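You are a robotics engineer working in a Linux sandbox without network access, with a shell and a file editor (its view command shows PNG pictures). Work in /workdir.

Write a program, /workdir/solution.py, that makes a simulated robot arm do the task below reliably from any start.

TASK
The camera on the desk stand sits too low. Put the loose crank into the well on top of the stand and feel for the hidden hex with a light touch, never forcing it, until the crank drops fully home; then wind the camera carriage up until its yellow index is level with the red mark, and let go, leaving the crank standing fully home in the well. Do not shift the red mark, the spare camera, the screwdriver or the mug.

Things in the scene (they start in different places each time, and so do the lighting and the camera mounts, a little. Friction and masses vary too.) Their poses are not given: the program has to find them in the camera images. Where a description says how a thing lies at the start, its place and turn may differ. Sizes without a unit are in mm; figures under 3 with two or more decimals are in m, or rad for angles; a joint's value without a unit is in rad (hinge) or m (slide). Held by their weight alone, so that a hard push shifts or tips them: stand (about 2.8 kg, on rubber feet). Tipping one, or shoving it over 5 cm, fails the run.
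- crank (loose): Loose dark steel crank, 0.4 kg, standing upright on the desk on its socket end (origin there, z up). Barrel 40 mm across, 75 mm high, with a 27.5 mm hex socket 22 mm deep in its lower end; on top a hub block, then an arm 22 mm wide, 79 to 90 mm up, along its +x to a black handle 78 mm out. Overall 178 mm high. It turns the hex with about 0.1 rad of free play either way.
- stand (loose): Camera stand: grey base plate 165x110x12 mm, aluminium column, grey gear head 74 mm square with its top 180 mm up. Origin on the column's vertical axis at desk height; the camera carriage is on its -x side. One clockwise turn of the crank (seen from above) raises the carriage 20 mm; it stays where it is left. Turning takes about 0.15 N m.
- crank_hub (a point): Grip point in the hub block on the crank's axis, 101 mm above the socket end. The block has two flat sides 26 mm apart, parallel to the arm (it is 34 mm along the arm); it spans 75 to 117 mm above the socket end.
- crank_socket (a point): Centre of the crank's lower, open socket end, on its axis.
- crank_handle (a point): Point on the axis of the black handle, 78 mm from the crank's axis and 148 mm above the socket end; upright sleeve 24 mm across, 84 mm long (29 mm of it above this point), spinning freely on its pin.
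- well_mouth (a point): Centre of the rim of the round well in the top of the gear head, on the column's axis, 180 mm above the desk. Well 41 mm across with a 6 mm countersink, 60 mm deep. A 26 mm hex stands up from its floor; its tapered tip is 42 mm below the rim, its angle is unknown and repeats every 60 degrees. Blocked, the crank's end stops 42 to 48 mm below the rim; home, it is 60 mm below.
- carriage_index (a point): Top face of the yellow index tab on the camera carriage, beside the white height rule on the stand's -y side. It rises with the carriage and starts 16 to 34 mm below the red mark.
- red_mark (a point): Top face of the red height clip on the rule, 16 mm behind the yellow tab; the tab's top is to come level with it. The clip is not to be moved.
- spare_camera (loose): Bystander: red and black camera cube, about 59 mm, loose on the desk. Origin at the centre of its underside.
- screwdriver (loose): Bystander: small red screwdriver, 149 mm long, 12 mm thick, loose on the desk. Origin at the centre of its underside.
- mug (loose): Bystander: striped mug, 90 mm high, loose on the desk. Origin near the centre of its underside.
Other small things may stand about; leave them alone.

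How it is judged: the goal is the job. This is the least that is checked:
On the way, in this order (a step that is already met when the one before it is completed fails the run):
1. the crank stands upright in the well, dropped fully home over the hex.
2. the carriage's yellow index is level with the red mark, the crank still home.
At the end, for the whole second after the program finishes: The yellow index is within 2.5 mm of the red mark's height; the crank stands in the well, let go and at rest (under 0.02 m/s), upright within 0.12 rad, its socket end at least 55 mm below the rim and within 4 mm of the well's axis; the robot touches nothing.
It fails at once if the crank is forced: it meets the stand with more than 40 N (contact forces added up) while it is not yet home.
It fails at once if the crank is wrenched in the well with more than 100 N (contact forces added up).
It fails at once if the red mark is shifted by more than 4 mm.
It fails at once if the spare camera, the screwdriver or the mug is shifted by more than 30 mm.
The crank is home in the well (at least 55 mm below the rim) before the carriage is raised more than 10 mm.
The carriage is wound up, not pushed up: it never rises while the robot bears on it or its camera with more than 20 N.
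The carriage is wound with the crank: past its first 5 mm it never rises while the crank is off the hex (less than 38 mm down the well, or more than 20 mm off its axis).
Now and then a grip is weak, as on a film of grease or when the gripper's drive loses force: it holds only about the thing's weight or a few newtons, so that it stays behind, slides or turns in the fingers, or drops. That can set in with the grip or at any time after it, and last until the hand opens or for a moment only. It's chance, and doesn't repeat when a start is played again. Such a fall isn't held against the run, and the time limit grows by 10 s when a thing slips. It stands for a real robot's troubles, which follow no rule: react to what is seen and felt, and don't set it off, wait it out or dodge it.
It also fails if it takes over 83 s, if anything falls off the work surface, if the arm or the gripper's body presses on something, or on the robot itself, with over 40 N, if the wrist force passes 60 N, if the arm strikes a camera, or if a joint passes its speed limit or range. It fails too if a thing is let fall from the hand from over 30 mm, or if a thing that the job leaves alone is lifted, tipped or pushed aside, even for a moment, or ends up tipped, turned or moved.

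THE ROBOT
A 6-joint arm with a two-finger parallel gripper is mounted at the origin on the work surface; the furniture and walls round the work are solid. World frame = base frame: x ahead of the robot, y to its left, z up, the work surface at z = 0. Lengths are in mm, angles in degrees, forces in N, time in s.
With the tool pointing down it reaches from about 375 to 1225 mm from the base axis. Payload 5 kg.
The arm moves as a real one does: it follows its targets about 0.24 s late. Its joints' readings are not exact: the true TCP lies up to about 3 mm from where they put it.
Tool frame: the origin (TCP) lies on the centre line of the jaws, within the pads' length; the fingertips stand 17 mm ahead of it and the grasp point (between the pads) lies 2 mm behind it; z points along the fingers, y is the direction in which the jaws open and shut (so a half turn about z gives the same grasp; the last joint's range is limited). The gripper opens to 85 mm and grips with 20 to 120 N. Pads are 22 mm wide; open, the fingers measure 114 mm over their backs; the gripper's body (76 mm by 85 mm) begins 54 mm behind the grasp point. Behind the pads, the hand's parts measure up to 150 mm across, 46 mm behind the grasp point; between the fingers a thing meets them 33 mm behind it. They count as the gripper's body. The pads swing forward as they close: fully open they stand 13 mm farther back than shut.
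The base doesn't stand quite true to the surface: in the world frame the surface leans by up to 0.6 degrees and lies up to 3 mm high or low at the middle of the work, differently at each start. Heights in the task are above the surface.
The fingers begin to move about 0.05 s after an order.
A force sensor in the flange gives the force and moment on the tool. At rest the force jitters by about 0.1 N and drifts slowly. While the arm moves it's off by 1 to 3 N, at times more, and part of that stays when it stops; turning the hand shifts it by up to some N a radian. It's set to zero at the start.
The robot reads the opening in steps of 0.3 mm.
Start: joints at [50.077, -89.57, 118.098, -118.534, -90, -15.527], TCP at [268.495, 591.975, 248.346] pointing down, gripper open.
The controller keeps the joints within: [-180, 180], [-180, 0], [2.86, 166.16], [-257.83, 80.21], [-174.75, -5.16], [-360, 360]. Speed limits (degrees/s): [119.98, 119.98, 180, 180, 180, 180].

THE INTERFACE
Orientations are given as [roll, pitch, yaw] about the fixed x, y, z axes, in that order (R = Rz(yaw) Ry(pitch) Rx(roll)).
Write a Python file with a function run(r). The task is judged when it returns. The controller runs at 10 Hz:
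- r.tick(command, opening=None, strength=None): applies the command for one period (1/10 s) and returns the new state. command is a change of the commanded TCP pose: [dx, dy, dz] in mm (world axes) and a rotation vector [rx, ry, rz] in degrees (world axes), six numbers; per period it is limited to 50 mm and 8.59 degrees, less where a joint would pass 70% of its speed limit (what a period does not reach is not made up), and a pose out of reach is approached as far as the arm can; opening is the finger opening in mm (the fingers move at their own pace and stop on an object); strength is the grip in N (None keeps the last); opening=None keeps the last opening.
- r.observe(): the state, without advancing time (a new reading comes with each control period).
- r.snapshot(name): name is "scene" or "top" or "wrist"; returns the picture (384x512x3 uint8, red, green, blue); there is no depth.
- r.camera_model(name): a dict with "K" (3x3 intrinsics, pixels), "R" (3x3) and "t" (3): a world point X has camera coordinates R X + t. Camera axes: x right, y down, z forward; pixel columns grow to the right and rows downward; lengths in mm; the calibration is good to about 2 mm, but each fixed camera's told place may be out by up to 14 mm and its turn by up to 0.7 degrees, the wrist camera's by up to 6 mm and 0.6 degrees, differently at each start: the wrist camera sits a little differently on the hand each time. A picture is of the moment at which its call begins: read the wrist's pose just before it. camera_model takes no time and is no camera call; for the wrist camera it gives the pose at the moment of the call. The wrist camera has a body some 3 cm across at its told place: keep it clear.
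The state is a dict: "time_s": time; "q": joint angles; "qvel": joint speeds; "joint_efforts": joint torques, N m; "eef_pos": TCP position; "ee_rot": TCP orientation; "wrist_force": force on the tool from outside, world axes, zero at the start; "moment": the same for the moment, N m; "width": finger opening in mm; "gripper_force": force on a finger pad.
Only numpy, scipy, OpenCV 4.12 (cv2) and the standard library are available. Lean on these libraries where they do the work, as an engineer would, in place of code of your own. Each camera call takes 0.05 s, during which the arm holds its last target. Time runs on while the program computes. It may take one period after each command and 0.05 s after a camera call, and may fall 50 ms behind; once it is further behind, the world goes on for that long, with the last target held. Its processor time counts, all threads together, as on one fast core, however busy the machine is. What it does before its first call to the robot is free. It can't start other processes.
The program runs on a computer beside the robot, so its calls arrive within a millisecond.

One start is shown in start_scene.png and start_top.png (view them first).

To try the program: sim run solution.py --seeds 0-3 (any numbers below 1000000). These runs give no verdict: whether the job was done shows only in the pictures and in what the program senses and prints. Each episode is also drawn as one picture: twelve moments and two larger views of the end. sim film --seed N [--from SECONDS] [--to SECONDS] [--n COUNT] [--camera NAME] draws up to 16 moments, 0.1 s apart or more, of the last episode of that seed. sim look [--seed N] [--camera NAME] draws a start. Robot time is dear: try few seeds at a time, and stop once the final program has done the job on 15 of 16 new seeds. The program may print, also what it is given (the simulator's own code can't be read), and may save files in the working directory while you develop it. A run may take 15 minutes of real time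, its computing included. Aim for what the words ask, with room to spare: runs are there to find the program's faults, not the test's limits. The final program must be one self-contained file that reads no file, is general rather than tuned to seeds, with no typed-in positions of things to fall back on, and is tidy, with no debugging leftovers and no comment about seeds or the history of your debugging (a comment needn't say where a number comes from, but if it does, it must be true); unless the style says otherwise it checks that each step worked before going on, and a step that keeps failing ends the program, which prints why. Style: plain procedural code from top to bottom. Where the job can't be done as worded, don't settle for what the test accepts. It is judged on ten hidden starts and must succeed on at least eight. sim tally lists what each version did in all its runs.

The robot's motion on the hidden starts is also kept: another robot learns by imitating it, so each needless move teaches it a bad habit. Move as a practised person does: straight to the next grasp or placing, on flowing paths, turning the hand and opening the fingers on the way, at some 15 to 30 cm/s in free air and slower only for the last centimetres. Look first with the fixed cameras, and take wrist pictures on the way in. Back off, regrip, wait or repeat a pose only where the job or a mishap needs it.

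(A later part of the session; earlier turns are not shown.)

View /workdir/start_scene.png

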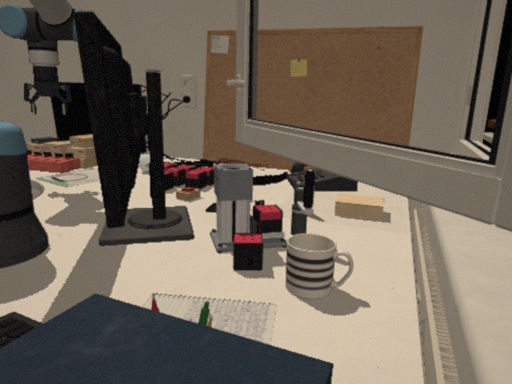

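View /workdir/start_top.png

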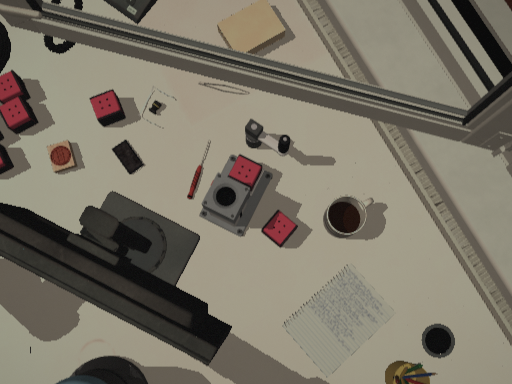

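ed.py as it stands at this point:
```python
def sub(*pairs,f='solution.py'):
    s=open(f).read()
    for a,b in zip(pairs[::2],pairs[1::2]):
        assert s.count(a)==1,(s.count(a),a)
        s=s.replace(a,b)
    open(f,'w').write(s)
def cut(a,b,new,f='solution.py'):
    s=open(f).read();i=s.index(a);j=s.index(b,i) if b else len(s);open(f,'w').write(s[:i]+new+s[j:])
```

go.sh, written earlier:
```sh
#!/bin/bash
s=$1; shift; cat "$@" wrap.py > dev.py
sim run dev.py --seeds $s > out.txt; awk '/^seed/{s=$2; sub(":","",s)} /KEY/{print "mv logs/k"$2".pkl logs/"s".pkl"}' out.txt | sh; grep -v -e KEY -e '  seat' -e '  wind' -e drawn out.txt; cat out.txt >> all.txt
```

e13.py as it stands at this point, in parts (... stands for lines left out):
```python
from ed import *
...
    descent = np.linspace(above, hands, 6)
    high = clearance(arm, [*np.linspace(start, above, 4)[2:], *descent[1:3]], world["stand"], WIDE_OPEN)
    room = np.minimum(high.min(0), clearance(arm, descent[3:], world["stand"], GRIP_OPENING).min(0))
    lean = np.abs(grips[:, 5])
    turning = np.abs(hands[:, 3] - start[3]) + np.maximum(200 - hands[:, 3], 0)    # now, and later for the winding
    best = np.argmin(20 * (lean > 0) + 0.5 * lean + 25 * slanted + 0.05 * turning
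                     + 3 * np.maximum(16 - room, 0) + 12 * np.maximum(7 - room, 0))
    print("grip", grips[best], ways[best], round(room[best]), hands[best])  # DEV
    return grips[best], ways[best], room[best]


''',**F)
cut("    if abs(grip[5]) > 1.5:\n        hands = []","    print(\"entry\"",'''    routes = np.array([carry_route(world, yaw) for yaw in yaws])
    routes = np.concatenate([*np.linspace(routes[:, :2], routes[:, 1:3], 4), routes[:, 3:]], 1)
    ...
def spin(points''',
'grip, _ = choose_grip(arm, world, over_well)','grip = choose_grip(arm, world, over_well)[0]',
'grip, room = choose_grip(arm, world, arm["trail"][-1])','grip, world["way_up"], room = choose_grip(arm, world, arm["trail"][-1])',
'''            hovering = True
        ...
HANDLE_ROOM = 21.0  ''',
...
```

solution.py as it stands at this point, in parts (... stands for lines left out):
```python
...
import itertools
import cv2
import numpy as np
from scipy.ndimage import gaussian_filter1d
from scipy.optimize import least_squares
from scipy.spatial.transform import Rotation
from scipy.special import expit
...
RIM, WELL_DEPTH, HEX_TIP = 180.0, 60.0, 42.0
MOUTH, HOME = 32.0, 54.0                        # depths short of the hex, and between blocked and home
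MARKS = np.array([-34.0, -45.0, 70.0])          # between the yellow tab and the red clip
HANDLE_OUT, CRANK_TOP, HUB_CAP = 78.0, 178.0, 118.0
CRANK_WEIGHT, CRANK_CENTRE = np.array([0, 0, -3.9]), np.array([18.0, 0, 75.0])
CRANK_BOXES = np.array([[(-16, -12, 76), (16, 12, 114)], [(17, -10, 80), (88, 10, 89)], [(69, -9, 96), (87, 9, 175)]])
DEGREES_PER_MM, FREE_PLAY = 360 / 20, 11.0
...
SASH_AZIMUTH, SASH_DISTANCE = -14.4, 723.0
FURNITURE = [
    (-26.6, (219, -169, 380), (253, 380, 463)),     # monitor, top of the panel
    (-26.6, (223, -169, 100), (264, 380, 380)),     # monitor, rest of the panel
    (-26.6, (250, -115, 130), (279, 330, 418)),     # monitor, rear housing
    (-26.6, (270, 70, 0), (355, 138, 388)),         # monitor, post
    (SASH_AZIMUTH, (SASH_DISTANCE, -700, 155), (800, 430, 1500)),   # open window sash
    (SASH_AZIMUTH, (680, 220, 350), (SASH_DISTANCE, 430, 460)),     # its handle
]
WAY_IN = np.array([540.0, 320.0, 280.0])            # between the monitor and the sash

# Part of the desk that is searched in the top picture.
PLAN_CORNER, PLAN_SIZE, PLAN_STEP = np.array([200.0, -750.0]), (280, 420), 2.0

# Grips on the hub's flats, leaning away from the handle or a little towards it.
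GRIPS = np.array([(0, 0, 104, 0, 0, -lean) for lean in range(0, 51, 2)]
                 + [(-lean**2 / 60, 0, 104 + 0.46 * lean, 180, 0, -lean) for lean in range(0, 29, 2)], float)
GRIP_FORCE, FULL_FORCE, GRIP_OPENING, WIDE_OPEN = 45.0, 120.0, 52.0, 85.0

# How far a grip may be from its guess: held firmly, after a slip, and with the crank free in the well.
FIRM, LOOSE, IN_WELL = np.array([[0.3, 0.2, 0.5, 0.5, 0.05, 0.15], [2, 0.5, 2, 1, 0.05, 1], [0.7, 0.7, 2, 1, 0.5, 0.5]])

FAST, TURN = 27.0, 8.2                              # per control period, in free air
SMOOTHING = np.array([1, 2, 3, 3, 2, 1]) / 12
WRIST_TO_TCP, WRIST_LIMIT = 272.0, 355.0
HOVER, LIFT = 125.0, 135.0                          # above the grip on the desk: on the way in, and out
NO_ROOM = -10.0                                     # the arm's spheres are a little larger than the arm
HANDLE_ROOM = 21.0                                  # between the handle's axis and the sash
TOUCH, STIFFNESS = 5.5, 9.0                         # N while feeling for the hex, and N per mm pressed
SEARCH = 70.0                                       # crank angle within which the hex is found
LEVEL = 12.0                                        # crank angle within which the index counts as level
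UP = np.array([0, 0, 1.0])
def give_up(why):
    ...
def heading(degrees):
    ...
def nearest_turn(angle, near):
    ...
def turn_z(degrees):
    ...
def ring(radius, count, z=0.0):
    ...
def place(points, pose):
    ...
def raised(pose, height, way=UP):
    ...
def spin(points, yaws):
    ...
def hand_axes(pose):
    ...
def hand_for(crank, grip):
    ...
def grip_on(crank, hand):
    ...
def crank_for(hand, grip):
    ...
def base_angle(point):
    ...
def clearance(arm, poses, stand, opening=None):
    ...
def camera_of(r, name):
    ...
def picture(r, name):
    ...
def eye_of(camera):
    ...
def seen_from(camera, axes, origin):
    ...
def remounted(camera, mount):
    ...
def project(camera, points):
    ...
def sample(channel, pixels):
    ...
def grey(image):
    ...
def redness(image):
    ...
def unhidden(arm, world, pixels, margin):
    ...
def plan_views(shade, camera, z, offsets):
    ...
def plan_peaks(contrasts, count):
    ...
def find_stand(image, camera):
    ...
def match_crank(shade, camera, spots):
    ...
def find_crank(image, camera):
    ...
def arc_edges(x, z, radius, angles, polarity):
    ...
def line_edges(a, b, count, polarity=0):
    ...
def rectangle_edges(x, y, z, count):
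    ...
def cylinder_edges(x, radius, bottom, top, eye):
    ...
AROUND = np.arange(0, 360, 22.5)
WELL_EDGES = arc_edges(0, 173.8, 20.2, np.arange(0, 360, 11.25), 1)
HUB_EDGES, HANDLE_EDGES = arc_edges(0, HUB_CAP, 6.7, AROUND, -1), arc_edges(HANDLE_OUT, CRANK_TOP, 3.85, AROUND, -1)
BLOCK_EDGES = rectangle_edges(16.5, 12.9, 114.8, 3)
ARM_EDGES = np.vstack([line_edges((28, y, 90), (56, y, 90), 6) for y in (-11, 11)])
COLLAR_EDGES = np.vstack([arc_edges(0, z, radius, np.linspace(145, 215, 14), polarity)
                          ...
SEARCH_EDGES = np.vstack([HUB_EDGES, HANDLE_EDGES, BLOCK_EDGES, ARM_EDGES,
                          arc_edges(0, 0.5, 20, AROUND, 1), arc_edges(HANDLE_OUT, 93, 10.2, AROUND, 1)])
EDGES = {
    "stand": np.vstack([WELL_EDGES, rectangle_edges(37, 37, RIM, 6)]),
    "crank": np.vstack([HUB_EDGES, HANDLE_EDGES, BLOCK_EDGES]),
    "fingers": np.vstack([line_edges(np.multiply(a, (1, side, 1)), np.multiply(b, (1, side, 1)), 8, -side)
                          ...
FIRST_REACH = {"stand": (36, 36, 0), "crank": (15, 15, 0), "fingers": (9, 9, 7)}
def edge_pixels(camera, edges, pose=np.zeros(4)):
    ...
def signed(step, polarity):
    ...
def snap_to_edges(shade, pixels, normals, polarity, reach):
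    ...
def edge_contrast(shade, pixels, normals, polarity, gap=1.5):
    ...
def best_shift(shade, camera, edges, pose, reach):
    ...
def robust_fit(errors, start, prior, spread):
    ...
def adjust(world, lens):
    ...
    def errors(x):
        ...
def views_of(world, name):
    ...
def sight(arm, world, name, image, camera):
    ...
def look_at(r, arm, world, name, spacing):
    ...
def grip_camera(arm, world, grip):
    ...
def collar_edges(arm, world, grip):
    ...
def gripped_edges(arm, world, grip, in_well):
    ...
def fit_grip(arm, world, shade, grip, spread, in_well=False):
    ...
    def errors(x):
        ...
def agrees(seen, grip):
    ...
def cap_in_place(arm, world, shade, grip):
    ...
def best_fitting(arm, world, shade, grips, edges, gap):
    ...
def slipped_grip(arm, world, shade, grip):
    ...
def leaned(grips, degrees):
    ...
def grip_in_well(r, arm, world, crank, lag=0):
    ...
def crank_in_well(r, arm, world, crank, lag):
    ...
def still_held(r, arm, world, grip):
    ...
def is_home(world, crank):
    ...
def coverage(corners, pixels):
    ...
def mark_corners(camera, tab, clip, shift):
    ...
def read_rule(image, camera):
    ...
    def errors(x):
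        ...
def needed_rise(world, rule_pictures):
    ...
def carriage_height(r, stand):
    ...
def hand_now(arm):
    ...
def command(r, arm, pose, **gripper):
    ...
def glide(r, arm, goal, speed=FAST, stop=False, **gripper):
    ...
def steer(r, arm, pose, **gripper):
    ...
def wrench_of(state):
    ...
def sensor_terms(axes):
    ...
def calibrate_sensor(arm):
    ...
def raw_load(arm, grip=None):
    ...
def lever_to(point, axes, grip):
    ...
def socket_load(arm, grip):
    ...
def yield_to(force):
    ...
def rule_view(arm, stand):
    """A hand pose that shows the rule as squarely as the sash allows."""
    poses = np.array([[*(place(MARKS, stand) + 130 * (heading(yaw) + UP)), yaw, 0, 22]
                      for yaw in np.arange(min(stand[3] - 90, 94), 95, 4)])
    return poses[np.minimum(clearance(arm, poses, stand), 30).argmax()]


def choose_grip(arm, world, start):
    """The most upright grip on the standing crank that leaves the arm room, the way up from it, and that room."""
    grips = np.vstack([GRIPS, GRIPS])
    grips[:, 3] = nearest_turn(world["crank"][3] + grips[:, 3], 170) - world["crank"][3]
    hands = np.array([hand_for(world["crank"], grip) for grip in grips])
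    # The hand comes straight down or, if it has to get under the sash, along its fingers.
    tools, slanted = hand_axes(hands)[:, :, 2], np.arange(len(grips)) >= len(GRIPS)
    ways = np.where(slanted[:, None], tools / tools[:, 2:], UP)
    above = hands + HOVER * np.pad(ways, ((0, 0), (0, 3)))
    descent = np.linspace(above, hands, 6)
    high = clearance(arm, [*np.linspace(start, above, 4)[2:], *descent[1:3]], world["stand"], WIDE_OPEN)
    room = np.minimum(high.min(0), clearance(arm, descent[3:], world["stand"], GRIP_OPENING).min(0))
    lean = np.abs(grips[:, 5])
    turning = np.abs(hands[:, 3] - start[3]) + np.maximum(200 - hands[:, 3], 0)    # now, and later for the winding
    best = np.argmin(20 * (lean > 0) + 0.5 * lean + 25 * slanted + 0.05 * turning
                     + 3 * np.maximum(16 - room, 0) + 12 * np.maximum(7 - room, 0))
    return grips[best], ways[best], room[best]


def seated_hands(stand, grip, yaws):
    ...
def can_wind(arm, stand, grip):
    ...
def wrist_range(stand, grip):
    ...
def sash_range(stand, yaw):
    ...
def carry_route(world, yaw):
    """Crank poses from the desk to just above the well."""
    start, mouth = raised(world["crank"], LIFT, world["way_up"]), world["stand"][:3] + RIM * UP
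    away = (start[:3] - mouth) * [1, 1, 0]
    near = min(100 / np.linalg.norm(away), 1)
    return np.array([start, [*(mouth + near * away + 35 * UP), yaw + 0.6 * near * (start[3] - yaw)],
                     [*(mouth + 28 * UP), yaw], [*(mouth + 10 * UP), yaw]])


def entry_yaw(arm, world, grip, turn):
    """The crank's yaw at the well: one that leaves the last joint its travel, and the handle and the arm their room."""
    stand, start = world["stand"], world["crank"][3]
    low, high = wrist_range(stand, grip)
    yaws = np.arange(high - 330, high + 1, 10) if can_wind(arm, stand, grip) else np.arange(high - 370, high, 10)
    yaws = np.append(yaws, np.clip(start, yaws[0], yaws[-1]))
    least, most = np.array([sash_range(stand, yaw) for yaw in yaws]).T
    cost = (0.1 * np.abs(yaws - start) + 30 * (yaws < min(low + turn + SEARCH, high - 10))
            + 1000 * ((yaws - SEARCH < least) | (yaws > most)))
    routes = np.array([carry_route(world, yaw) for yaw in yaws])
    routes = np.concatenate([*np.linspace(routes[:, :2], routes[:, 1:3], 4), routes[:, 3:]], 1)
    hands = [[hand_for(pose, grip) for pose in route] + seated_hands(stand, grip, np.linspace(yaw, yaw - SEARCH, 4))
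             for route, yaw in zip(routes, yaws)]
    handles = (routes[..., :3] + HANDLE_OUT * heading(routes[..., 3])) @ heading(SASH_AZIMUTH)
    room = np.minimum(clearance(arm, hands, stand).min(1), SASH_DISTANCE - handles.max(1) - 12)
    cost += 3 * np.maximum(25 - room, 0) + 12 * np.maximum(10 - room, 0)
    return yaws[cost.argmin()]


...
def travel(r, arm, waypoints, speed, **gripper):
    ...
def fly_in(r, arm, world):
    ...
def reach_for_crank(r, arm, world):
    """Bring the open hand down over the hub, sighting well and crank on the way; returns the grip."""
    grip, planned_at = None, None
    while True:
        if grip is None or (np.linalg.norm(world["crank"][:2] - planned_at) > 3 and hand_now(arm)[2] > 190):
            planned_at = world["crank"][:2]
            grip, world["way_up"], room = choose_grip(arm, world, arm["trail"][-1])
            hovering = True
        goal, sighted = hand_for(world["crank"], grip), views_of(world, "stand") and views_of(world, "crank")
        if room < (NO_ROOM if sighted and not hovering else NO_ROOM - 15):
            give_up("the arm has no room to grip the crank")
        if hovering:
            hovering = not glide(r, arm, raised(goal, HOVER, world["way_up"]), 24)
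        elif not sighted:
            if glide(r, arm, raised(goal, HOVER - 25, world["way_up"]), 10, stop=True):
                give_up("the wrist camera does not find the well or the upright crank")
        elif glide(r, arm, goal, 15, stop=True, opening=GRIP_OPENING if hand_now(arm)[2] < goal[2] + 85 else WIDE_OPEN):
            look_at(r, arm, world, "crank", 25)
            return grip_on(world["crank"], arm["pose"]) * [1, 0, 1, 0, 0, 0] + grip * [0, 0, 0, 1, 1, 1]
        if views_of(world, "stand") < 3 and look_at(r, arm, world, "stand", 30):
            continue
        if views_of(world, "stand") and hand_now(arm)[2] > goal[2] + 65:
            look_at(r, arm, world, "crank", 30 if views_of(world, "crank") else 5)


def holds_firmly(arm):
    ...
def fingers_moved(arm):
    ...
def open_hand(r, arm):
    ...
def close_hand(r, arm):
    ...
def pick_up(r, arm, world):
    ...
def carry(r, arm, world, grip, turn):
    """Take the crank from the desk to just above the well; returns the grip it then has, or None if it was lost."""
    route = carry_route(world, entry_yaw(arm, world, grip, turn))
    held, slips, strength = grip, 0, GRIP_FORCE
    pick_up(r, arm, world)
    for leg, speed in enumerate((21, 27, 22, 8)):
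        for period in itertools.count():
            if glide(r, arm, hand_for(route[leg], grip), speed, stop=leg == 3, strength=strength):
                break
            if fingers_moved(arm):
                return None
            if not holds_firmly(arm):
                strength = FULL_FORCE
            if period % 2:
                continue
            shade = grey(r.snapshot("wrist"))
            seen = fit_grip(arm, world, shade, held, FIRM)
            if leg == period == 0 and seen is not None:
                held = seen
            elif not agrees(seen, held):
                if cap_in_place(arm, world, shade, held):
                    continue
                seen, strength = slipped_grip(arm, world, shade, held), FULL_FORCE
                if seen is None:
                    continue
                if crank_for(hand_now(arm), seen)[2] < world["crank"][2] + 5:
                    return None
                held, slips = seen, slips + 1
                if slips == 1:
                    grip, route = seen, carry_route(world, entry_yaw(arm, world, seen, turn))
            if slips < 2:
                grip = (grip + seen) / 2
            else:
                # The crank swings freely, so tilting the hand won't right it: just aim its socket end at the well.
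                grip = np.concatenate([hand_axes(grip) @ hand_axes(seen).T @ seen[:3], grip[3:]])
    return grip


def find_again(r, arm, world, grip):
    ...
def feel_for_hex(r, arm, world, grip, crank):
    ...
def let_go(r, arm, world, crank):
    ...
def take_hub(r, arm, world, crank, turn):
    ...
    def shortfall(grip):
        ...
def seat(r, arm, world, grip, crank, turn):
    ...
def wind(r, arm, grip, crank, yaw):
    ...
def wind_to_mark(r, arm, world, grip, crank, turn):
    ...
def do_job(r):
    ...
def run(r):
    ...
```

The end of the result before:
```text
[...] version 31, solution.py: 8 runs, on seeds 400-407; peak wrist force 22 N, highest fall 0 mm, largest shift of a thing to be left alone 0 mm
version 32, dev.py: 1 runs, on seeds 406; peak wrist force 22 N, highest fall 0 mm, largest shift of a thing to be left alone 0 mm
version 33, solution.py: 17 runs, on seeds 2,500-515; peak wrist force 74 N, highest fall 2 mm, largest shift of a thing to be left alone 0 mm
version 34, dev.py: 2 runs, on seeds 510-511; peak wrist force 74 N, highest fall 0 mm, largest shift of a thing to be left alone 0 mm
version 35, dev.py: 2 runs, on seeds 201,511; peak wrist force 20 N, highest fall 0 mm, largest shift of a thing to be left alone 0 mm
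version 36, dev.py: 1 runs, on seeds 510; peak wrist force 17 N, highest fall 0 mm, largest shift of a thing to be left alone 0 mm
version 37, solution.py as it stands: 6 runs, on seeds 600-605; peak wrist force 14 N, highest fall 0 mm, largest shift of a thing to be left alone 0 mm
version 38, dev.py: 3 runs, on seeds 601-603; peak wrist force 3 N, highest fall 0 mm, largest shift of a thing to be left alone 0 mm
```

```bash
cd /workdir && sed -n 870,926p devsol.py; cat rp.py wrap.py; cat z22.py
```

```bash
cd /workdir && sed -n 274,384p devsol.py
```

```text


def holds_firmly(arm):
    return arm["state"]["gripper_force"] > 0.6 * GRIP_FORCE


def fingers_moved(arm):
    return abs(arm["state"]["width"] - arm["held_width"]) > 3


def open_hand(r, arm):
    for _ in range(10):
        steer(r, arm, arm["pose"], opening=GRIP_OPENING, strength=GRIP_FORCE)
        if arm["state"]["width"] > GRIP_OPENING - 8:
            break


def close_hand(r, arm):
    """Close on the hub, afresh if the grip feels weak."""
    for _ in range(3):
        for _ in range(9):
            before = arm["state"]["width"]
            steer(r, arm, arm["pose"], opening=0, strength=GRIP_FORCE)
            arm["held_width"] = arm["state"]["width"]
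            if 22 < arm["held_width"] < 29 and before - arm["held_width"] < 0.5 and holds_firmly(arm):
                return
        print("WEAK", arm["state"]["width"], arm["state"]["gripper_force"])  # DEV
        open_hand(r, arm)
    give_up("the fingers get no firm grip on the hub")


def pick_up(r, arm, world):
    """Close on the hub and start to lift, taking hold afresh if the grip fails before the crank has left the desk."""
    down = arm["pose"]
    for _ in range(3):
        close_hand(r, arm)
        while holds_firmly(arm):
            if hand_now(arm)[2] > down[2] + 3:
                return
            glide(r, arm, raised(down, LIFT, world["way_up"]), 18)
        print("WEAK LIFT", arm["state"]["width"], arm["state"]["gripper_force"])  # DEV
        for _ in range(2):
            steer(r, arm, down)
        open_hand(r, arm)
    give_up("the grip keeps failing as the crank is lifted")


def carry(r, arm, world, grip, turn):
    """Take the crank from the desk to just above the well; returns the grip it then has, or None if it was lost."""
    route = carry_route(world, entry_yaw(arm, world, grip, turn))
    held, slips, strength = grip, 0, GRIP_FORCE
    pick_up(r, arm, world)
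    for leg, speed in enumerate((21, 27, 22, 8)):
        for period in itertools.count():
            if glide(r, arm, hand_for(route[leg], grip), speed, stop=leg == 3, strength=strength):
                break
            if fingers_moved(arm):
import pickle,sys,time
exec(open('devsol.py').read())
np.set_printoptions(precision=2,suppress=True,linewidth=220)
def load(k):
    S=pickle.load(open(f'logs/{k}.pkl','rb'));return S
def overlay(im,uv,ok=None,sc=2):
    b=cv2.resize((255*(im/255.)**.6).astype(np.uint8),None,fx=sc,fy=sc,interpolation=cv2.INTER_CUBIC)
    for p in uv: cv2.circle(b,tuple(np.round(p*sc+(sc-1)/2).astype(int)),1,(0,255,0),-1)
    return b
def replay(k,fingers=True,verbose=True):
    S=load(k);P=S['pics'];top=P[0];arm=S['arm']
    world={'mount':np.zeros(6),'sightings':[],'stand':find_stand(*top[1:3]),'crank':find_crank(*top[1:3])}
    for i,(n,im,cam,s) in enumerate(P):
        if n!='wrist':continue
        if s['width']<45:break
        arm['state']=s
        if fingers and views_of(world,'fingers')<1 and i>1: sight(arm,world,'fingers',np.maximum(im,P[1][1]),arm['camera']);verbose and print(i,'fingers',len(world['sightings']),world['mount'])
        for name in('stand','crank'):
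            c=remounted(cam,world['mount']);pts=place(EDGES[name][:32 if name=='stand' else 16,:3],world[name])
            if np.linalg.norm(eye_of(c)-pts.mean(0))>300 or not unhidden(arm,world,project(c,pts),3).all():continue
            t=time.process_time();sight(arm,world,name,im,cam)
            if verbose:print(i,name,round(s['time_s'],2),round(s['ee_rot'][2]),len(world['sightings']),world['mount'],world['stand'],world['crank'],round(time.process_time()-t,3))
    return S,world,arm
if __name__=='__main__':
    for f in sys.argv[1:]:
        S,w,arm=replay(f);replay(f,False);print()
        uv=project(remounted(arm['camera'],w['mount']),EDGES['fingers'][:,:3])
        cv2.imwrite('pics/m.png',overlay(S['pics'][1][1],uv,sc=6)[225*6:325*6,160*6:460*6,::-1])

import pickle,time
GAP=[25]
np.set_printoptions(precision=2,suppress=True,linewidth=220)
class Rec:
    def __init__(s,r): s.r=r;s.log=[];s.pics=[]
    def tick(s,c,**k):
        o=s.r.tick(c,**k);s.log.append((np.array(c),o));return o
    def observe(s): return s.r.observe()
    def camera_model(s,n): return s.r.camera_model(n)
    def snapshot(s,n):
        c={k:np.array(v,float) for k,v in s.r.camera_model(n).items()};o=s.r.observe();im=s.r.snapshot(n);s.pics.append((n,im,c,o));return im
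_run=run
def run(r):
    GAP[0]=25;R=Rec(r);t=r.camera_model('top')['t'];k='%d'%abs(t[0]*1000+t[1]*77);print('KEY',k)
    try: _run(R)
    finally: pickle.dump({a:b for a,b in R.__dict__.items() if a!='r'},open(f'logs/k{k}.pkl','wb'))
from rp import *
import io,contextlib,rp,glob
arm=load(104)['arm'];R=list(pickle.load(open('starts.pkl','rb')));names=list(range(24))
for f in glob.glob('logs/[0-9][0-9][0-9].pkl'):
    w=load(f[5:-4])['world'];R.append(np.r_[w['stand'],w['crank']]);names.append(f[5:-4])
R=np.array(R);np.save('R.npy',R)
def pl(x):
    w={'stand':x[:4],'crank':x[4:]};s=np.r_[w['stand'][:3]+[-15,20,245],60,0,0]
    with contextlib.redirect_stdout(io.StringIO()): return choose_grip(arm,w,s)
for n,x in zip(names,R):
    g,way,room=pl(x)
    if g[5] or room<12: print(n,x[[4,5,7]].round(),g[[3,5]],way[:2].any(),round(room))
rng=np.random.default_rng(0);out=[]
for n in range(1500):
    x=R[rng.integers(len(R))].copy();x[4:6]+=rng.normal(0,15,2);x[7]=rng.uniform(0,360)
    if np.hypot(*(x[4:6]-x[:2]))<105 or SASH_DISTANCE-heading(SASH_AZIMUTH)@(x[4:7]+78*heading(x[7]))<15: continue
    g,way,room=pl(x);out.append([x[4],x[5],x[7],room,g[3]%360,g[5]])
o=np.array(out);print(len(o),[(t,(o[:,3]<t).mean().round(3)) for t in(5,0,-5,-10,-25)])
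import matplotlib;matplotlib.use('Agg');import matplotlib.pyplot as P
f,a=P.subplots(1,2,figsize=(16,7));b=o[:,3]<3
a[0].scatter(o[:,0],o[:,1],s=3,c='gray');a[0].quiver(o[b,0],o[b,1],np.cos(np.radians(o[b,2])),np.sin(np.radians(o[b,2])),o[b,3],cmap='jet',clim=(-20,5));a[0].scatter(R[:,4],R[:,5],c='k');a[0].axis('equal')
a[1].scatter(o[:,2],o[:,3],s=5);P.savefig('pics/m.png')
```

```text
    pattern = (pattern - pattern.mean()) / np.linalg.norm(pattern - pattern.mean())
    seen = sample(shade, project(camera, spots[:, None, None] + spin(np.vstack([p for p, _ in parts]), yaws)))
    seen -= seen.mean(2, keepdims=True)
    score = seen @ pattern / (np.linalg.norm(seen, axis=2) + 0.2)
    spot, yaw = np.unravel_index(score.argmax(), score.shape)
    return np.append(spots[spot], yaws[yaw]), score.max()


def find_crank(image, camera):
    """The pose of the crank standing on the desk, or None."""
    shade = np.log(grey(image) + 12)
    contrasts = plan_views(shade, camera, HUB_CAP, [np.zeros(3)]) - plan_views(shade, camera, HUB_CAP, ring(10.5, 8))
    spots = plan_peaks(contrasts, 10)[0][:, None] + np.vstack([np.zeros(3), ring(1.2, 4)])
    crank, score = match_crank(shade, camera, spots.reshape(-1, 3))
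    print("crank score", crank, score)  # DEV
    return crank if score > 0.78 else None


# ---------------------------------------------------------------- fitting edges in the wrist pictures
# An edge model has rows of point, tangent and polarity (1: lighter outside, -1: darker outside, 0: either).

def arc_edges(x, z, radius, angles, polarity):
    return np.column_stack([radius * heading(angles) + [x, 0, z], heading(angles + 90), np.full(len(angles), polarity)])


def line_edges(a, b, count, polarity=0):
    tangent = np.subtract(b, a) / np.linalg.norm(np.subtract(b, a))
    return np.column_stack([np.linspace(a, b, count), np.tile([*tangent, polarity], (count, 1))])


def rectangle_edges(x, y, z, count):
    return np.vstack([line_edges((side * x, -0.7 * y, z), (side * x, 0.7 * y, z), count) for side in (-1, 1)]
                     + [line_edges((-0.7 * x, side * y, z), (0.7 * x, side * y, z), count) for side in (-1, 1)])


def cylinder_edges(x, radius, bottom, top, eye):
    """Outline of a dark upright cylinder seen from above and aside: its near lower rim and, up to top, its sides."""
    towards = np.degrees(np.arctan2(eye[1], eye[0] - x))
    half = np.degrees(np.arccos(min(radius / np.hypot(eye[0] - x, eye[1]), 1)))
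    edges = [arc_edges(x, bottom, radius, towards + np.linspace(-half, half, 12 if half > 40 else 0), 1)]
    if top is not None and half > 40:
        a, b = radius * heading(np.array([towards + half, towards - half])) + [x, 0, 0]
        low, high = (bottom + 8) * UP, top * UP
        edges += [line_edges(a + low, a + high, 5, 1), line_edges(b + high, b + low, 5, 1)]
    return np.vstack(edges)


AROUND = np.arange(0, 360, 22.5)
WELL_EDGES = arc_edges(0, 173.8, 20.2, np.arange(0, 360, 11.25), 1)
HUB_EDGES, HANDLE_EDGES = arc_edges(0, HUB_CAP, 6.7, AROUND, -1), arc_edges(HANDLE_OUT, CRANK_TOP, 3.85, AROUND, -1)
BLOCK_EDGES = rectangle_edges(16.5, 12.9, 114.8, 3)
ARM_EDGES = np.vstack([line_edges((28, y, 90), (56, y, 90), 6) for y in (-11, 11)])
COLLAR_EDGES = np.vstack([arc_edges(0, z, radius, np.linspace(145, 215, 14), polarity)
                          for z, radius, polarity in ((60.5, 20.5, -1), (66, 19.25, 1))])
SEARCH_EDGES = np.vstack([HUB_EDGES, HANDLE_EDGES, BLOCK_EDGES, ARM_EDGES,
                          arc_edges(0, 0.5, 20, AROUND, 1), arc_edges(HANDLE_OUT, 93, 10.2, AROUND, 1)])
EDGES = {
    "stand": np.vstack([WELL_EDGES, rectangle_edges(37, 37, RIM, 6)]),
    "crank": np.vstack([HUB_EDGES, HANDLE_EDGES, BLOCK_EDGES]),
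    "fingers": np.vstack([line_edges(np.multiply(a, (1, side, 1)), np.multiply(b, (1, side, 1)), 8, -side)
                          for side in (-1, 1)
                          for a, b in [((-10, 42.2, -19), (-10, 42.2, -5)), ((-7, 42.2, 1.5), (7, 42.2, 1.5)),
                                       ((10, 44.2, 1.5), (10, 47.2, 1.5))]]),
}
FIRST_REACH = {"stand": (36, 36, 0), "crank": (15, 15, 0), "fingers": (9, 9, 7)}


def edge_pixels(camera, edges, pose=np.zeros(4)):
    pixels = project(camera, place(edges[:, :3], pose))
    along = project(camera, place(edges[:, :3] + edges[:, 3:6], pose)) - pixels
    return pixels, along[:, ::-1] * [-1, 1] / np.linalg.norm(along, axis=1, keepdims=True)


def signed(step, polarity):
    return np.where(polarity == 0, np.abs(step), step * polarity)


def snap_to_edges(shade, pixels, normals, polarity, reach):
    """The strongest edge along each normal, to a fraction of a pixel, and whether there is one."""
    offsets = np.arange(-reach - 0.5, reach + 0.6, 0.5)
    lines = pixels[:, None] + normals[:, None] * offsets[:, None]
    profile = sum(sample(shade, lines + k * (normals[:, ::-1] * [-1, 1])[:, None]) for k in (-1, 0, 1)) / 3
    step = signed(profile[:, 2:] - profile[:, :-2], polarity[:, None])
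    peak = step[:, 1:-1].argmax(1) + 1
    a, b, c = (step[np.arange(len(peak)), peak + k] for k in (-1, 0, 1))
    offset = offsets[peak + 1] + 0.25 * (a - c) / np.minimum(a - 2 * b + c, -1e-6)
    return pixels + normals * offset[:, None], (b > 3) & (b >= a) & (b >= c)


def edge_contrast(shade, pixels, normals, polarity, gap=1.5):
    step = np.log((sample(shade, pixels + gap * normals) + 10) / (sample(shade, pixels - gap * normals) + 10))
    return np.minimum(signed(step, polarity), 0.6) * np.where(polarity == 0, 0.3, 1)


def best_shift(shade, camera, edges, pose, reach):
    """The pose moved, by up to reach along each axis, to where its edges have the most contrast."""
    counts = (19, 19, 7) if reach[2] else (45, 45, 1)
    shifts = np.stack(np.meshgrid(*map(np.linspace, np.negative(reach), reach, counts)), -1).reshape(-1, 3)
    pixels = project(camera, place(edges[:, :3], pose) + shifts[:, None])
    score = edge_contrast(shade, pixels, edge_pixels(camera, edges, pose)[1], edges[:, 6]).sum(1)
    return pose + np.append(shifts[score.argmax()], 0)


def robust_fit(errors, start, prior, spread):
    """Parameters that make the pixel errors small, outliers aside, while staying near the prior."""
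    x = start
    for tolerance in (2.0, 0.5):
        weights = (1 + (errors(x) / tolerance) ** 2) ** -0.5 / 0.4
        x = x + least_squares(lambda step: np.concatenate([errors(x + step) * weights, (x + step - prior) / spread]),
                              np.zeros(len(x)), method="lm", ftol=1e-3).x
    return x
```

```bash
cd /workdir && cp devsol.py devsol_prev.py && python - <<'E'
from ed import *
f='devsol.py'
sub('''GRIP_FORCE, FULL_FORCE''','''# Behind the monitor the hand may have to lean sideways as well; the crank lines up with the pads as it is lifted.
ROLLED_GRIPS = np.vstack([GRIPS[::3] + [0, 0, 0, 0, roll, 0] for roll in (-14, -10, -5, 5, 10, 14)])
GRIP_FORCE, FULL_FORCE''',
'''def choose_grip(arm, world, start):''','''def choose_grip(arm, world, start, choice=GRIPS):''',
'''np.vstack([GRIPS, GRIPS])''','''np.vstack([choice, choice])''',
'''>= len(GRIPS)''','''>= len(choice)''',
'''    lean = np.abs(grips[:, 5])
''','''    roll, lean = np.abs(grips[:, 4:]).T
''',
'''0.5 * lean + 25 * slanted''','''0.5 * lean + 4 * roll + 25 * slanted''',
'''    print("grip", grips''','''    if room[best] < 4 and choice is GRIPS:
        return choose_grip(arm, world, start, np.vstack([grips[best], ROLLED_GRIPS]))
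    print("grip", grips''',
'''    """Crank poses from the desk to just above the well."""
''','''    """Crank poses from the desk to just above the well, each followed by the hand's extra roll."""
''',
'''    return np.array([start, [*(mouth + near * away + 35 * UP), yaw + 0.6 * near * (start[3] - yaw)],
                     [*(mouth + 28 * UP), yaw], [*(mouth + 10 * UP), yaw]])
''','''    return np.array([[*start, world["roll"]],
                     [*(mouth + near * away + 35 * UP), yaw + 0.6 * near * (start[3] - yaw), 0],
                     [*(mouth + 28 * UP), yaw, 0], [*(mouth + 10 * UP), yaw, 0]])


def carrying(waypoint, grip):
    return hand_for(waypoint, grip) + [0, 0, 0, 0, waypoint[4], 0]
''',
'''[[hand_for(pose, grip) for pose in route]''','''[[carrying(pose, grip) for pose in route]''',
'''glide(r, arm, hand_for(route[leg], grip)''','''glide(r, arm, carrying(route[leg], grip)''',
'''            return grip_on(world["crank"], arm["pose"]) * [1, 0, 1, 0, 0, 0] + grip * [0, 0, 0, 1, 1, 1]''',
'''            world["roll"] = grip[4]
            return grip_on(world["crank"], arm["pose"]) * [1, 0, 1, 0, 0, 0] + grip * [0, 0, 0, 1, 0, 1]''',
'''22 < arm["held_width"] < 29''','''22 < arm["held_width"] < 33''',
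'''            if hand_now(arm)[2] > down[2] + 3:
                return''','''            if hand_now(arm)[2] > down[2] + 3 + 0.6 * abs(down[4]):
                arm["held_width"] = max(arm["state"]["width"], 24)
                return''',
'''                if crank_for(hand_now(arm), seen)[2] < world["crank"][2] + 5:''',
'''                if crank_for(hand_now(arm), seen)[2] < world["crank"][2] + 5 and seen[2] > held[2] + 3:''',
f=f)
E
cat > z24.py <<'E'
from rp import *
import io,contextlib
arm=load(104)['arm'];R=np.load('R.npy')
def pl(x):
    w={'stand':x[:4],'crank':x[4:]};s=np.r_[w['stand'][:3]+[-15,20,245],60,0,0]
    with contextlib.redirect_stdout(io.StringIO()):
        t=time.process_time();g,w['way_up'],room=choose_grip(arm,w,s);t=time.process_time()-t
    w['roll']=g[4];o=io.StringIO()
    with contextlib.redirect_stdout(o): entry_yaw(arm,w,g*[1,1,1,1,0,1],450)
    return g,room,float(o.getvalue().split()[1]),t
for x in R:
    g,room,r2,t=pl(x)
    if g[4] or room<6: print(x.round(),g.round(),round(room),r2,round(t,3))
rng=np.random.default_rng(0);X=[]
while len(X)<500:
    x=R[rng.integers(len(R))].copy();x[4:6]+=rng.normal(0,12,2);x[7]=rng.uniform(0,360)
    if np.hypot(*(x[4:6]-x[:2]))<105 or SASH_DISTANCE-heading(SASH_AZIMUTH)@(x[4:7]+78*heading(x[7]))<15: continue
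    X.append(x)
o=np.array([[a[0][4],*a[1:]] for a in map(pl,X)])
print((o[:,0]!=0).mean(),[(t,(o[:,1]<t).mean(),(o[:,2]<t).mean()) for t in(5,0,-5,-10)],np.median(o[:,3]))
E
python z24.py
```

```text
[ 470. -254.    0.  119.  355. -272.    0.  288.] [ -11.    0.  116. -180.    5.  -26.] 1 34.0 0.013
[ 497. -139.    1.  136.  351. -348.   -1.   57.] [  0.   0. 104.   0.  14. -18.] 6 7.0 0.012
[ 551. -108.    1.  139.  388. -398.    2.   48.] [  0.   0. 104.  -0.  10.   0.] 21 28.0 0.012
[ 522. -222.    2.  141.  347. -426.    5.   37.] [  0.   0. 104.  -0.  10.   0.] 11 11.0 0.012
[ 510. -182.   -1.  140.  424. -244.   -2.  302.] [ -11.    0.  116. -180.  -10.  -26.] 8 33.0 0.013
[ 485. -194.    3.  151.  630. -324.   -0.  187.] [ -11.    0.  116. -180.  -10.  -26.] 5 17.0 0.012
0.108 [(5, np.float64(0.042), np.float64(0.038)), (0, np.float64(0.03), np.float64(0.028)), (-5, np.float64(0.016), np.float64(0.024)), (-10, np.float64(0.01), np.float64(0.024))] 0.004288085000000219
```

```bash
cd /workdir && python - <<'E'
from ed import *
sub('max(arm["state"]["width"], 24)','arm["state"]["width"]',f='devsol.py')
E
./go.sh 601-603 devsol.py post.py
```

```text
seed 601: ran (27.3 s)
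  peaks (forces smoothed over 0.04 s; joint_speed as a share of its limit): {'wrist_N': 42.52, 'joint_speed': 0.57}
  printed:
    grip [-11.27   0.   115.96 180.   -10.   -26.  ] [0. 0. 1.] 16 [ 321.12 -440.14  115.96  218.    -10.    -26.  ]
    grip [-11.27   0.   115.96 180.   -10.   -26.  ] [0. 0. 1.] 16 [ 321.12 -440.14  115.96  218.    -10.    -26.  ]
    grip [  0.   0. 104.   0.  10.   0.] [0. 0. 1.] 12 [ 349.85 -427.14  104.     38.     10.      0.  ]
    grip [  0.   0. 104.   0.  10.   0.] [0. 0. 1.] 11 [ 346.7  -426.27  107.97   37.13   10.      0.  ]
    [-1.35  1.73 -0.49 -0.04  0.24  0.45] [ 521.76 -222.29    1.39  140.82] [ 346.17 -426.38    5.09   37.17] [3, 5, 1] [  0.2    0.   103.23   0.     0.     0.  ]
    21.6 21.4 21.4 21.2 21.2 room 11 entry 74 69 37 True
    SLIP
    SLIP
    room 7 entry 73 72 37 True
    UNCLEAR
    UNCLEAR
    UNCLEAR
    UNCLEAR
    UNCLEAR
    UNCLEAR
    UNCLEAR
    UNCLEAR
    NOT HOME
    NOT HOME
    NOT HOME
    NOT HOME
    Stopped: the crank does not drop home
seed 602: ran (34.2 s)
  peaks (forces smoothed over 0.04 s; joint_speed as a share of its limit): {'wrist_N': 17.88, 'joint_speed': 0.46}
  printed:
    grip [  0.   0. 104.   0.  10.   0.] [0. 0. 1.] 17 [ 378.  -405.2  104.    48.    10.     0. ]
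    grip [  0.   0. 104.   0.  10.   0.] [0. 0. 1.] 17 [ 378.  -405.2  104.    48.    10.     0. ]
    grip [  0.   0. 104.   0.  10.   0.] [0. 0. 1.] 19 [ 386.47 -397.01  104.     48.     10.      0.  ]
    [ 3.31 -2.29  2.28  0.2   0.4   0.39] [ 550.42 -107.8     1.2   139.03] [ 387.25 -397.65    2.97   47.44] [3, 5, 1] [ -0.02   0.   103.6    0.     0.     0.  ]
    19.5 19.5 19.5 19.0 18.8 room 28 entry 47 43 47 True
    SLIP
    SLIP
    SLIP
    SLIP
    SLIP
    SLIP
    SLIP
    SLIP
    SLIP
    room 7 entry 83 55 47 False
    UNCLEAR
    LOST 10.9
    let go 22.9 [   0.28   -0.93  120.   -327.29]
    The carriage had 19.2 mm to go; the scene camera saw it rise 19.1 mm.
    done 24.05
    LEVEL [74.64 74.41] -0.22
    LEVEL [74.23 74.57] 0.34
seed 603: ran (14.75 s)
  peaks (forces smoothed over 0.04 s; joint_speed as a share of its limit): {'wrist_N': 33.95, 'joint_speed': 0.28}
  printed:
    grip [  0.   0. 104.   0.  14. -24.] [0. 0. 1.] 1 [ 348.  -324.8  104.    56.    14.   -24. ]
    grip [  0.   0. 104.   0.  14. -24.] [0. 0. 1.] 1 [ 348.  -324.8  104.    56.    14.   -24. ]
    grip [  0.   0. 104.   0.  14. -18.] [0. 0. 1.] 4 [ 350.35 -346.57  104.     56.     14.    -18.  ]
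    [ 1.22 -3.07  3.09  0.41  0.06  0.27] [ 496.84 -139.09    0.73  135.49] [ 351.6  -347.84   -0.62   56.97] [3, 4, 1] [  0.   0. 104.   0.   0. -18.]
    21.8 21.5 21.6 21.7 21.5 room 7 entry 117 92 57 False
    SLIP
    SLIP
    SLIP
    SLIP
    SLIP
    room -2 entry 121 98 57 False
    UNCLEAR
    UNCLEAR
    NOT HOME
    Stopped: the crank does not enter the well, and is not to be seen in the hand
3 run
```

```bash
cd /workdir && cat lg.py show.py; grep -n -e fit -e seed -e SLIP -e UNCL out.txt | cut -c1-150 | head -120; python lg.py 601 6.5 10
```

```text
import pickle,sys,numpy as np
np.set_printoptions(precision=1,suppress=True,linewidth=220,floatmode='fixed',sign=' ')
S=pickle.load(open(f'logs/{sys.argv[1]}.pkl','rb'));a,b=float(sys.argv[2]),float(sys.argv[3]);k=int(sys.argv[4]) if len(sys.argv)>4 else 1
p=np.array([268.497,591.974,248.346]);f0=S.get('f0',0)
for i,(c,s) in enumerate(S['log']):
    p=p+c[:3]
    if a<=s['time_s']<=b and i%k==0: print('%.2f'%s['time_s'],'cz %.1f'%p[2],s['eef_pos'],'q6 %.1f'%s['q'][5],'F',s['wrist_force']-f0,'M',(s['moment']*100).round().astype(int),'w %.1f g %.0f'%(s['width'],s['gripper_force']))
import pickle,cv2,numpy as np,sys
S=pickle.load(open(sys.argv[1],'rb'));P=S['pics']
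idx=eval(sys.argv[2]) if len(sys.argv)>2 else range(len(P))
sc=float(sys.argv[3]) if len(sys.argv)>3 else 1;nc=int(sys.argv[4]) if len(sys.argv)>4 else 4
ims=[]
for i in idx:
    if i>=len(P):continue
    im=cv2.resize((255*(P[i][1]/255.)**.75).astype(np.uint8),None,fx=sc,fy=sc,interpolation=cv2.INTER_CUBIC);cv2.putText(im,'%d %.1f'%(i,P[i][3]['time_s']),(5,25),0,0.7,(0,255,0),2);ims.append(im)
while len(ims)%nc: ims.append(ims[0]*0)
cv2.imwrite('pics/m.png',np.vstack([np.hstack(ims[i:i+nc]) for i in range(0,len(ims),nc)])[:,:,::-1]);print(len(P))
1:seed 601: ran (27.3 s)
12:    fit 9.25 [ -0.18  -0.34 105.07   0.77  -0.     0.1 ] 0.88 0.35 25.8 45
13:    SLIP
14:    fit 9.25 [  4.05   1.02 111.32   0.09   0.04  -6.48] 0.75 0.43 25.8 45
15:    fit 9.60 [ -0.78  -0.35 104.26   0.3   -0.03  -0.01] 0.94 0.4 24.0 121
16:    SLIP
17:    fit 9.60 [  2.14   0.6  108.53  -0.94   0.03  -2.87] 0.75 0.57 24.0 121
19:    fit 9.85 [  2.12   0.6  108.68  -0.82   0.08  -2.88] 0.88 0.55 24.0 121
20:    UNCLEAR
21:    fit 10.10 [  2.11   0.6  108.68  -0.83   0.09  -2.88] 0.88 0.53 24.0 121
22:    UNCLEAR
23:    fit 10.35 [  1.93   0.38 108.14  -1.09   0.02  -2.65] 0.94 0.55 24.0 121
24:    UNCLEAR
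25:    fit 10.60 [  1.86   0.31 108.1   -1.1    0.01  -2.59] 0.94 0.57 24.0 122
26:    UNCLEAR
27:    fit 10.85 [  2.04   0.56 108.58  -0.89   0.07  -2.81] 0.88 0.55 24.0 122
28:    UNCLEAR
29:    fit 11.20 [  2.04   0.54 108.6   -0.89   0.06  -2.82] 0.88 0.53 24.0 122
30:    UNCLEAR
31:    fit 11.45 [  1.85   0.33 108.08  -1.12   0.    -2.56] 1.0 0.55 24.0 122
32:    UNCLEAR
33:    fit 11.70 [  1.85   0.36 108.1   -1.13   0.01  -2.56] 0.94 0.51 24.0 122
34:    UNCLEAR
35:    fit 11.95 [  1.82   0.27 107.9   -1.17  -0.01  -2.48] 0.88 0.57 24.0 122
36:    fit 12.20 [  1.75   0.28 107.97  -1.19  -0.02  -2.43] 1.0 0.65 24.0 122
51:    fit 14.95 [  0.47  -0.03 106.46  -1.86   0.08  -0.66] 1.0 0.76 24.0 121
66:    fit 18.35 [  0.63  -0.01 106.51  -1.73   0.17  -0.81] 1.0 0.78 24.0 121
82:    fit 21.75 [  0.59  -0.03 106.41  -1.7    0.23  -0.76] 1.0 0.78 24.0 121
97:    fit 25.15 [  0.53  -0.05 106.32  -1.68   0.3   -0.69] 1.0 0.82 24.0 121
99:seed 602: ran (34.2 s)
109:    fit 8.25 [ -0.13  -0.53 104.1    0.32   0.03   0.  ] 0.25 0.14 27.9 42
110:    SLIP
111:    fit 8.25 [  5.35  -1.25 109.66   0.91   0.01 -18.74] 0.94 0.6 27.9 42
112:    fit 8.60 [  0.39  -0.68 104.93   1.75   0.06   0.04] 0.75 0.31 25.3 118
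113:    SLIP
114:    fit 8.60 [  7.62   0.84 116.6    0.38  -0.01 -10.23] 0.69 0.4 25.3 118
115:    fit 8.85 [ -0.25  -0.91 104.19   1.02   0.01   0.05] 0.94 0.44 25.3 118
116:    SLIP
117:    fit 8.85 [  7.84   0.7  117.65  -0.82  -0.01 -13.95] 0.75 0.43 25.3 118
118:    fit 9.10 [  0.48  -0.69 105.03   1.28   0.02   0.24] 0.75 0.31 25.3 118
119:    SLIP
120:    fit 9.10 [  6.89   0.41 115.2    0.39   0.01 -11.89] 0.75 0.43 25.3 118
121:    fit 9.35 [ -0.    -0.88 104.48   1.45   0.02   0.01] 0.94 0.39 25.3 118
122:    SLIP
123:    fit 9.35 [  7.08   0.6  115.73   0.67   0.03 -11.83] 0.75 0.45 25.3 118
124:    fit 9.60 [ -0.29  -0.94 104.15   1.24   0.05  -0.24] 0.94 0.47 25.3 118
125:    SLIP
126:    fit 9.60 [  7.13   0.53 115.83   1.13   0.01 -11.91] 0.75 0.37 25.3 118
127:    fit 9.85 [  0.09  -0.83 104.63   1.36   0.02   0.05] 0.88 0.47 25.3 118
128:    SLIP
129:    fit 9.85 [  8.01   0.91 118.98  -0.47   0.01 -17.02] 0.75 0.4 25.3 118
130:    fit 10.10 [  0.03  -0.88 104.59   1.18   0.02   0.04] 0.94 0.33 25.3 118
131:    SLIP
132:    fit 10.10 [  7.24   0.77 116.09   1.6    0.02 -12.5 ] 0.75 0.43 25.3 118
133:    fit 10.45 [  0.12  -0.84 104.69  -0.05   0.02   0.08] 0.88 0.31 25.3 118
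134:    SLIP
135:    fit 10.45 [  4.91  -0.66 108.75   0.77   0.01 -17.52] 0.94 0.63 25.3 118
137:    fit 10.70 [  5.16  -0.48 109.44   1.92   0.03 -17.59] 1.0 0.56 25.3 118
138:    UNCLEAR
140:    fit 11.65 [ -1.76   1.03 165.84   8.16  -0.44 -15.89] 1.0 0.98 52.1 0
141:    fit 13.30 [ -3.27   0.   103.73  -0.39  -0.73  -1.98] 1.0 0.9 25.3 48
227:    fit 22.90 [ -3.01   0.85 104.67  -4.65  -1.26  -2.07] 1.0 0.88 51.9 0
233:seed 603: ran (14.75 s)
243:    fit 8.05 [ -0.57   0.23 105.15   0.35   0.05 -17.94] 0.12 0.3 26.8 44
244:    SLIP
245:    fit 8.05 [ -0.02  -0.29 112.62   0.22   0.02 -13.47] 0.75 0.45 26.8 44
246:    fit 8.40 [ -1.53  -0.78 106.28   0.99   0.01 -18.23] 1.0 0.65 24.5 119
247:    fit 8.65 [ -1.23  -0.52 107.     1.19  -0.01 -18.03] 0.81 0.62 24.5 119
248:    fit 8.90 [ -1.05  -0.24 105.22   1.28   0.01 -18.24] 0.25 0.25 24.5 119
249:    SLIP
250:    fit 8.90 [  0.77   0.9  116.06   0.31   0.03 -23.81] 0.62 0.49 24.5 119
251:    fit 9.25 [ -0.71   0.38 105.19   0.82   0.03 -18.14] 0.19 0.4 24.5 119
252:    SLIP
253:    fit 9.25 [  1.68   0.31 115.63   0.16   0.01 -45.93] 0.94 0.49 24.5 119
254:    fit 9.50 [ -1.26  -0.51 107.09   1.05   0.02 -18.06] 0.88 0.57 24.5 119
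255:    SLIP
256:    fit 9.50 [  2.29   1.42 118.39   0.94   0.    -7.96] 0.5 0.29 24.5 119
257:    fit 9.85 [ -1.37  -0.56 106.67   1.46   0.02 -18.2 ] 0.94 0.55 24.5 119
258:    SLIP
259:    fit 9.85 [  1.01   0.98 117.12   0.25   0.03 -26.2 ] 0.62 0.6 24.5 119
261:    fit 10.10 [  1.01   1.05 117.47  -0.09   0.02 -26.08] 0.62 0.45 24.5 119
262:    UNCLEAR
263:    fit 10.35 [  1.01   1.06 116.92   0.53   0.05 -26.33] 0.62 0.4 24.5 119
264:    UNCLEAR
281:    fit 13.40 [ -3.53   0.1  112.91   0.69   0.06  13.09] 0.25 0.19 24.5 119
283:seed 601 drawn, picture: /workdir/pics/film_129_601.png
284:seed 602 drawn, picture: /workdir/pics/film_129_602.png
285:seed 603 drawn, picture: /workdir/pics/film_129_603.png
6.60 cz 231.0 [ 364.4 -401.7  232.4] q6 -121.5 F [-0.2  0.5  0.8] M [-24 -21   1] w 85.1 g 0
6.70 cz 227.6 [ 359.5 -408.8  231.8] q6 -116.7 F [-1.7  0.9 -0.1] M [-25 -22   1] w 84.9 g 0
6.85 cz 220.4 [ 353.3 -417.7  229.5] q6 -110.8 F [-0.7 -0.0  0.0] M [-29 -18   1] w 84.9 g 0
6.95 cz 209.2 [ 350.6 -421.5  226.3] q6 -108.3 F [ 0.6  1.7  1.5] M [-27 -18   0] w 84.9 g 0
7.05 cz 195.5 [ 348.7 -424.0  219.9] q6 -106.6 F [-1.0  1.6  1.2] M [-29 -17   0] w 84.9 g 0
7.15 cz 180.5 [ 347.7 -425.5  210.2] q6 -105.7 F [-0.2  1.2  0.5] M [-29 -18   0] w 84.9 g 0
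7.30 cz 165.5 [ 347.0 -426.3  192.6] q6 -105.2 F [-1.8  1.1  0.2] M [-29 -19  -1] w 84.9 g 0
7.40 cz 150.5 [ 346.9 -426.5  181.3] q6 -105.1 F [-0.3  0.7 -0.7] M [-28 -21   0] w 79.5 g 0
7.50 cz 136.3 [ 346.9 -426.8  168.5] q6 -105.0 F [-1.6  2.5 -0.5] M [-28 -20  -1] w 65.8 g 0
7.60 cz 124.3 [ 346.9 -426.8  154.7] q6 -105.0 F [-1.6  2.3  0.3] M [-32 -21  -2] w 52.6 g 0
7.70 cz 115.6 [ 346.8 -426.8  141.3] q6 -105.0 F [ 0.5  2.5 -0.0] M [-30 -22   0] w 52.1 g 0
7.80 cz 110.7 [ 346.8 -426.8  129.6] q6 -105.1 F [-0.7  1.3  0.1] M [-31 -22  -2] w 52.1 g 0
7.90 cz 108.7 [ 346.7 -426.7  120.7] q6 -105.1 F [-0.1  2.8  0.3] M [-29 -21   0] w 52.1 g 0
8.00 cz 108.3 [ 346.6 -426.6  114.6] q6 -105.1 F [-0.7  3.2  0.1] M [-30 -22   0] w 52.1 g 0
8.10 cz 108.3 [ 346.6 -426.6  111.2] q6 -105.1 F [-0.4  2.4 -0.1] M [-29 -21   0] w 52.1 g 0
8.20 cz 108.3 [ 346.6 -426.6  109.6] q6 -105.1 F [-0.9  1.5  0.3] M [-29 -21  -2] w 52.1 g 0
8.35 cz 108.3 [ 346.6 -426.6  108.7] q6 -105.1 F [-0.3  1.8  0.7] M [-30 -21   0] w 46.2 g 0
8.45 cz 108.3 [ 346.6 -426.6  108.5] q6 -105.1 F [-0.5  2.8  1.5] M [-5 -4 -1] w 31.2 g 1
8.55 cz 108.3 [ 346.9 -427.3  108.9] q6 -105.1 F [ 1.5  1.0  7.8] M [-37 -60  -3] w 28.6 g 42
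8.65 cz 108.3 [ 346.9 -427.3  108.9] q6 -105.1 F [ 1.2  1.2  8.6] M [-34 -57  -3] w 28.6 g 42
8.75 cz 109.8 [ 346.9 -427.3  108.9] q6 -105.1 F [ 1.5  1.1  7.6] M [-42 -62  -1] w 28.6 g 42
8.85 cz 114.3 [ 346.8 -427.0  109.2] q6 -105.1 F [ 0.6  1.0  0.3] M [-56 -46   0] w 28.4 g 42
8.95 cz 123.3 [ 346.7 -426.7  110.8] q6 -105.1 F [ 0.3  1.8 -2.4] M [-71 -46  -1] w 26.8 g 42
9.05 cz 136.8 [ 346.5 -426.3  115.0] q6 -105.1 F [-1.4  1.3 -4.8] M [-49 -31  -2] w 25.8 g 45
9.15 cz 153.3 [ 346.5 -426.3  123.2] q6 -105.1 F [-0.9  2.7 -6.1] M [-53 -34   1] w 25.8 g 45
9.25 cz 171.6 [ 346.5 -426.5  135.0] q6 -105.1 F [ 0.0  2.5 -5.9] M [-51 -33   1] w 25.8 g 45
9.40 cz 190.3 [ 346.7 -426.8  156.4] q6 -105.1 F [-0.7  1.0 -3.4] M [-51 -33  -1] w 24.0 g 121
9.50 cz 208.3 [ 346.6 -426.7  170.1] q6 -105.1 F [-1.0  2.3 -2.9] M [-49 -32   1] w 24.0 g 121
9.60 cz 224.8 [ 346.7 -426.7  185.8] q6 -105.1 F [-0.2  1.9 -3.6] M [-53 -31   0] w 24.0 g 121
9.75 cz 238.6 [ 347.4 -426.0  209.2] q6 -105.1 F [-0.2  1.5 -2.8] M [-56 -28   1] w 24.0 g 121
9.85 cz 250.5 [ 348.9 -423.9  221.8] q6 -105.3 F [-1.5  1.5 -3.0] M [-59 -21   2] w 24.0 g 121
10.00 cz 261.5 [ 354.8 -416.8  239.1] q6 -105.9 F [-1.7  2.3 -3.8] M [-56 -23   1] w 24.0 g 121
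```

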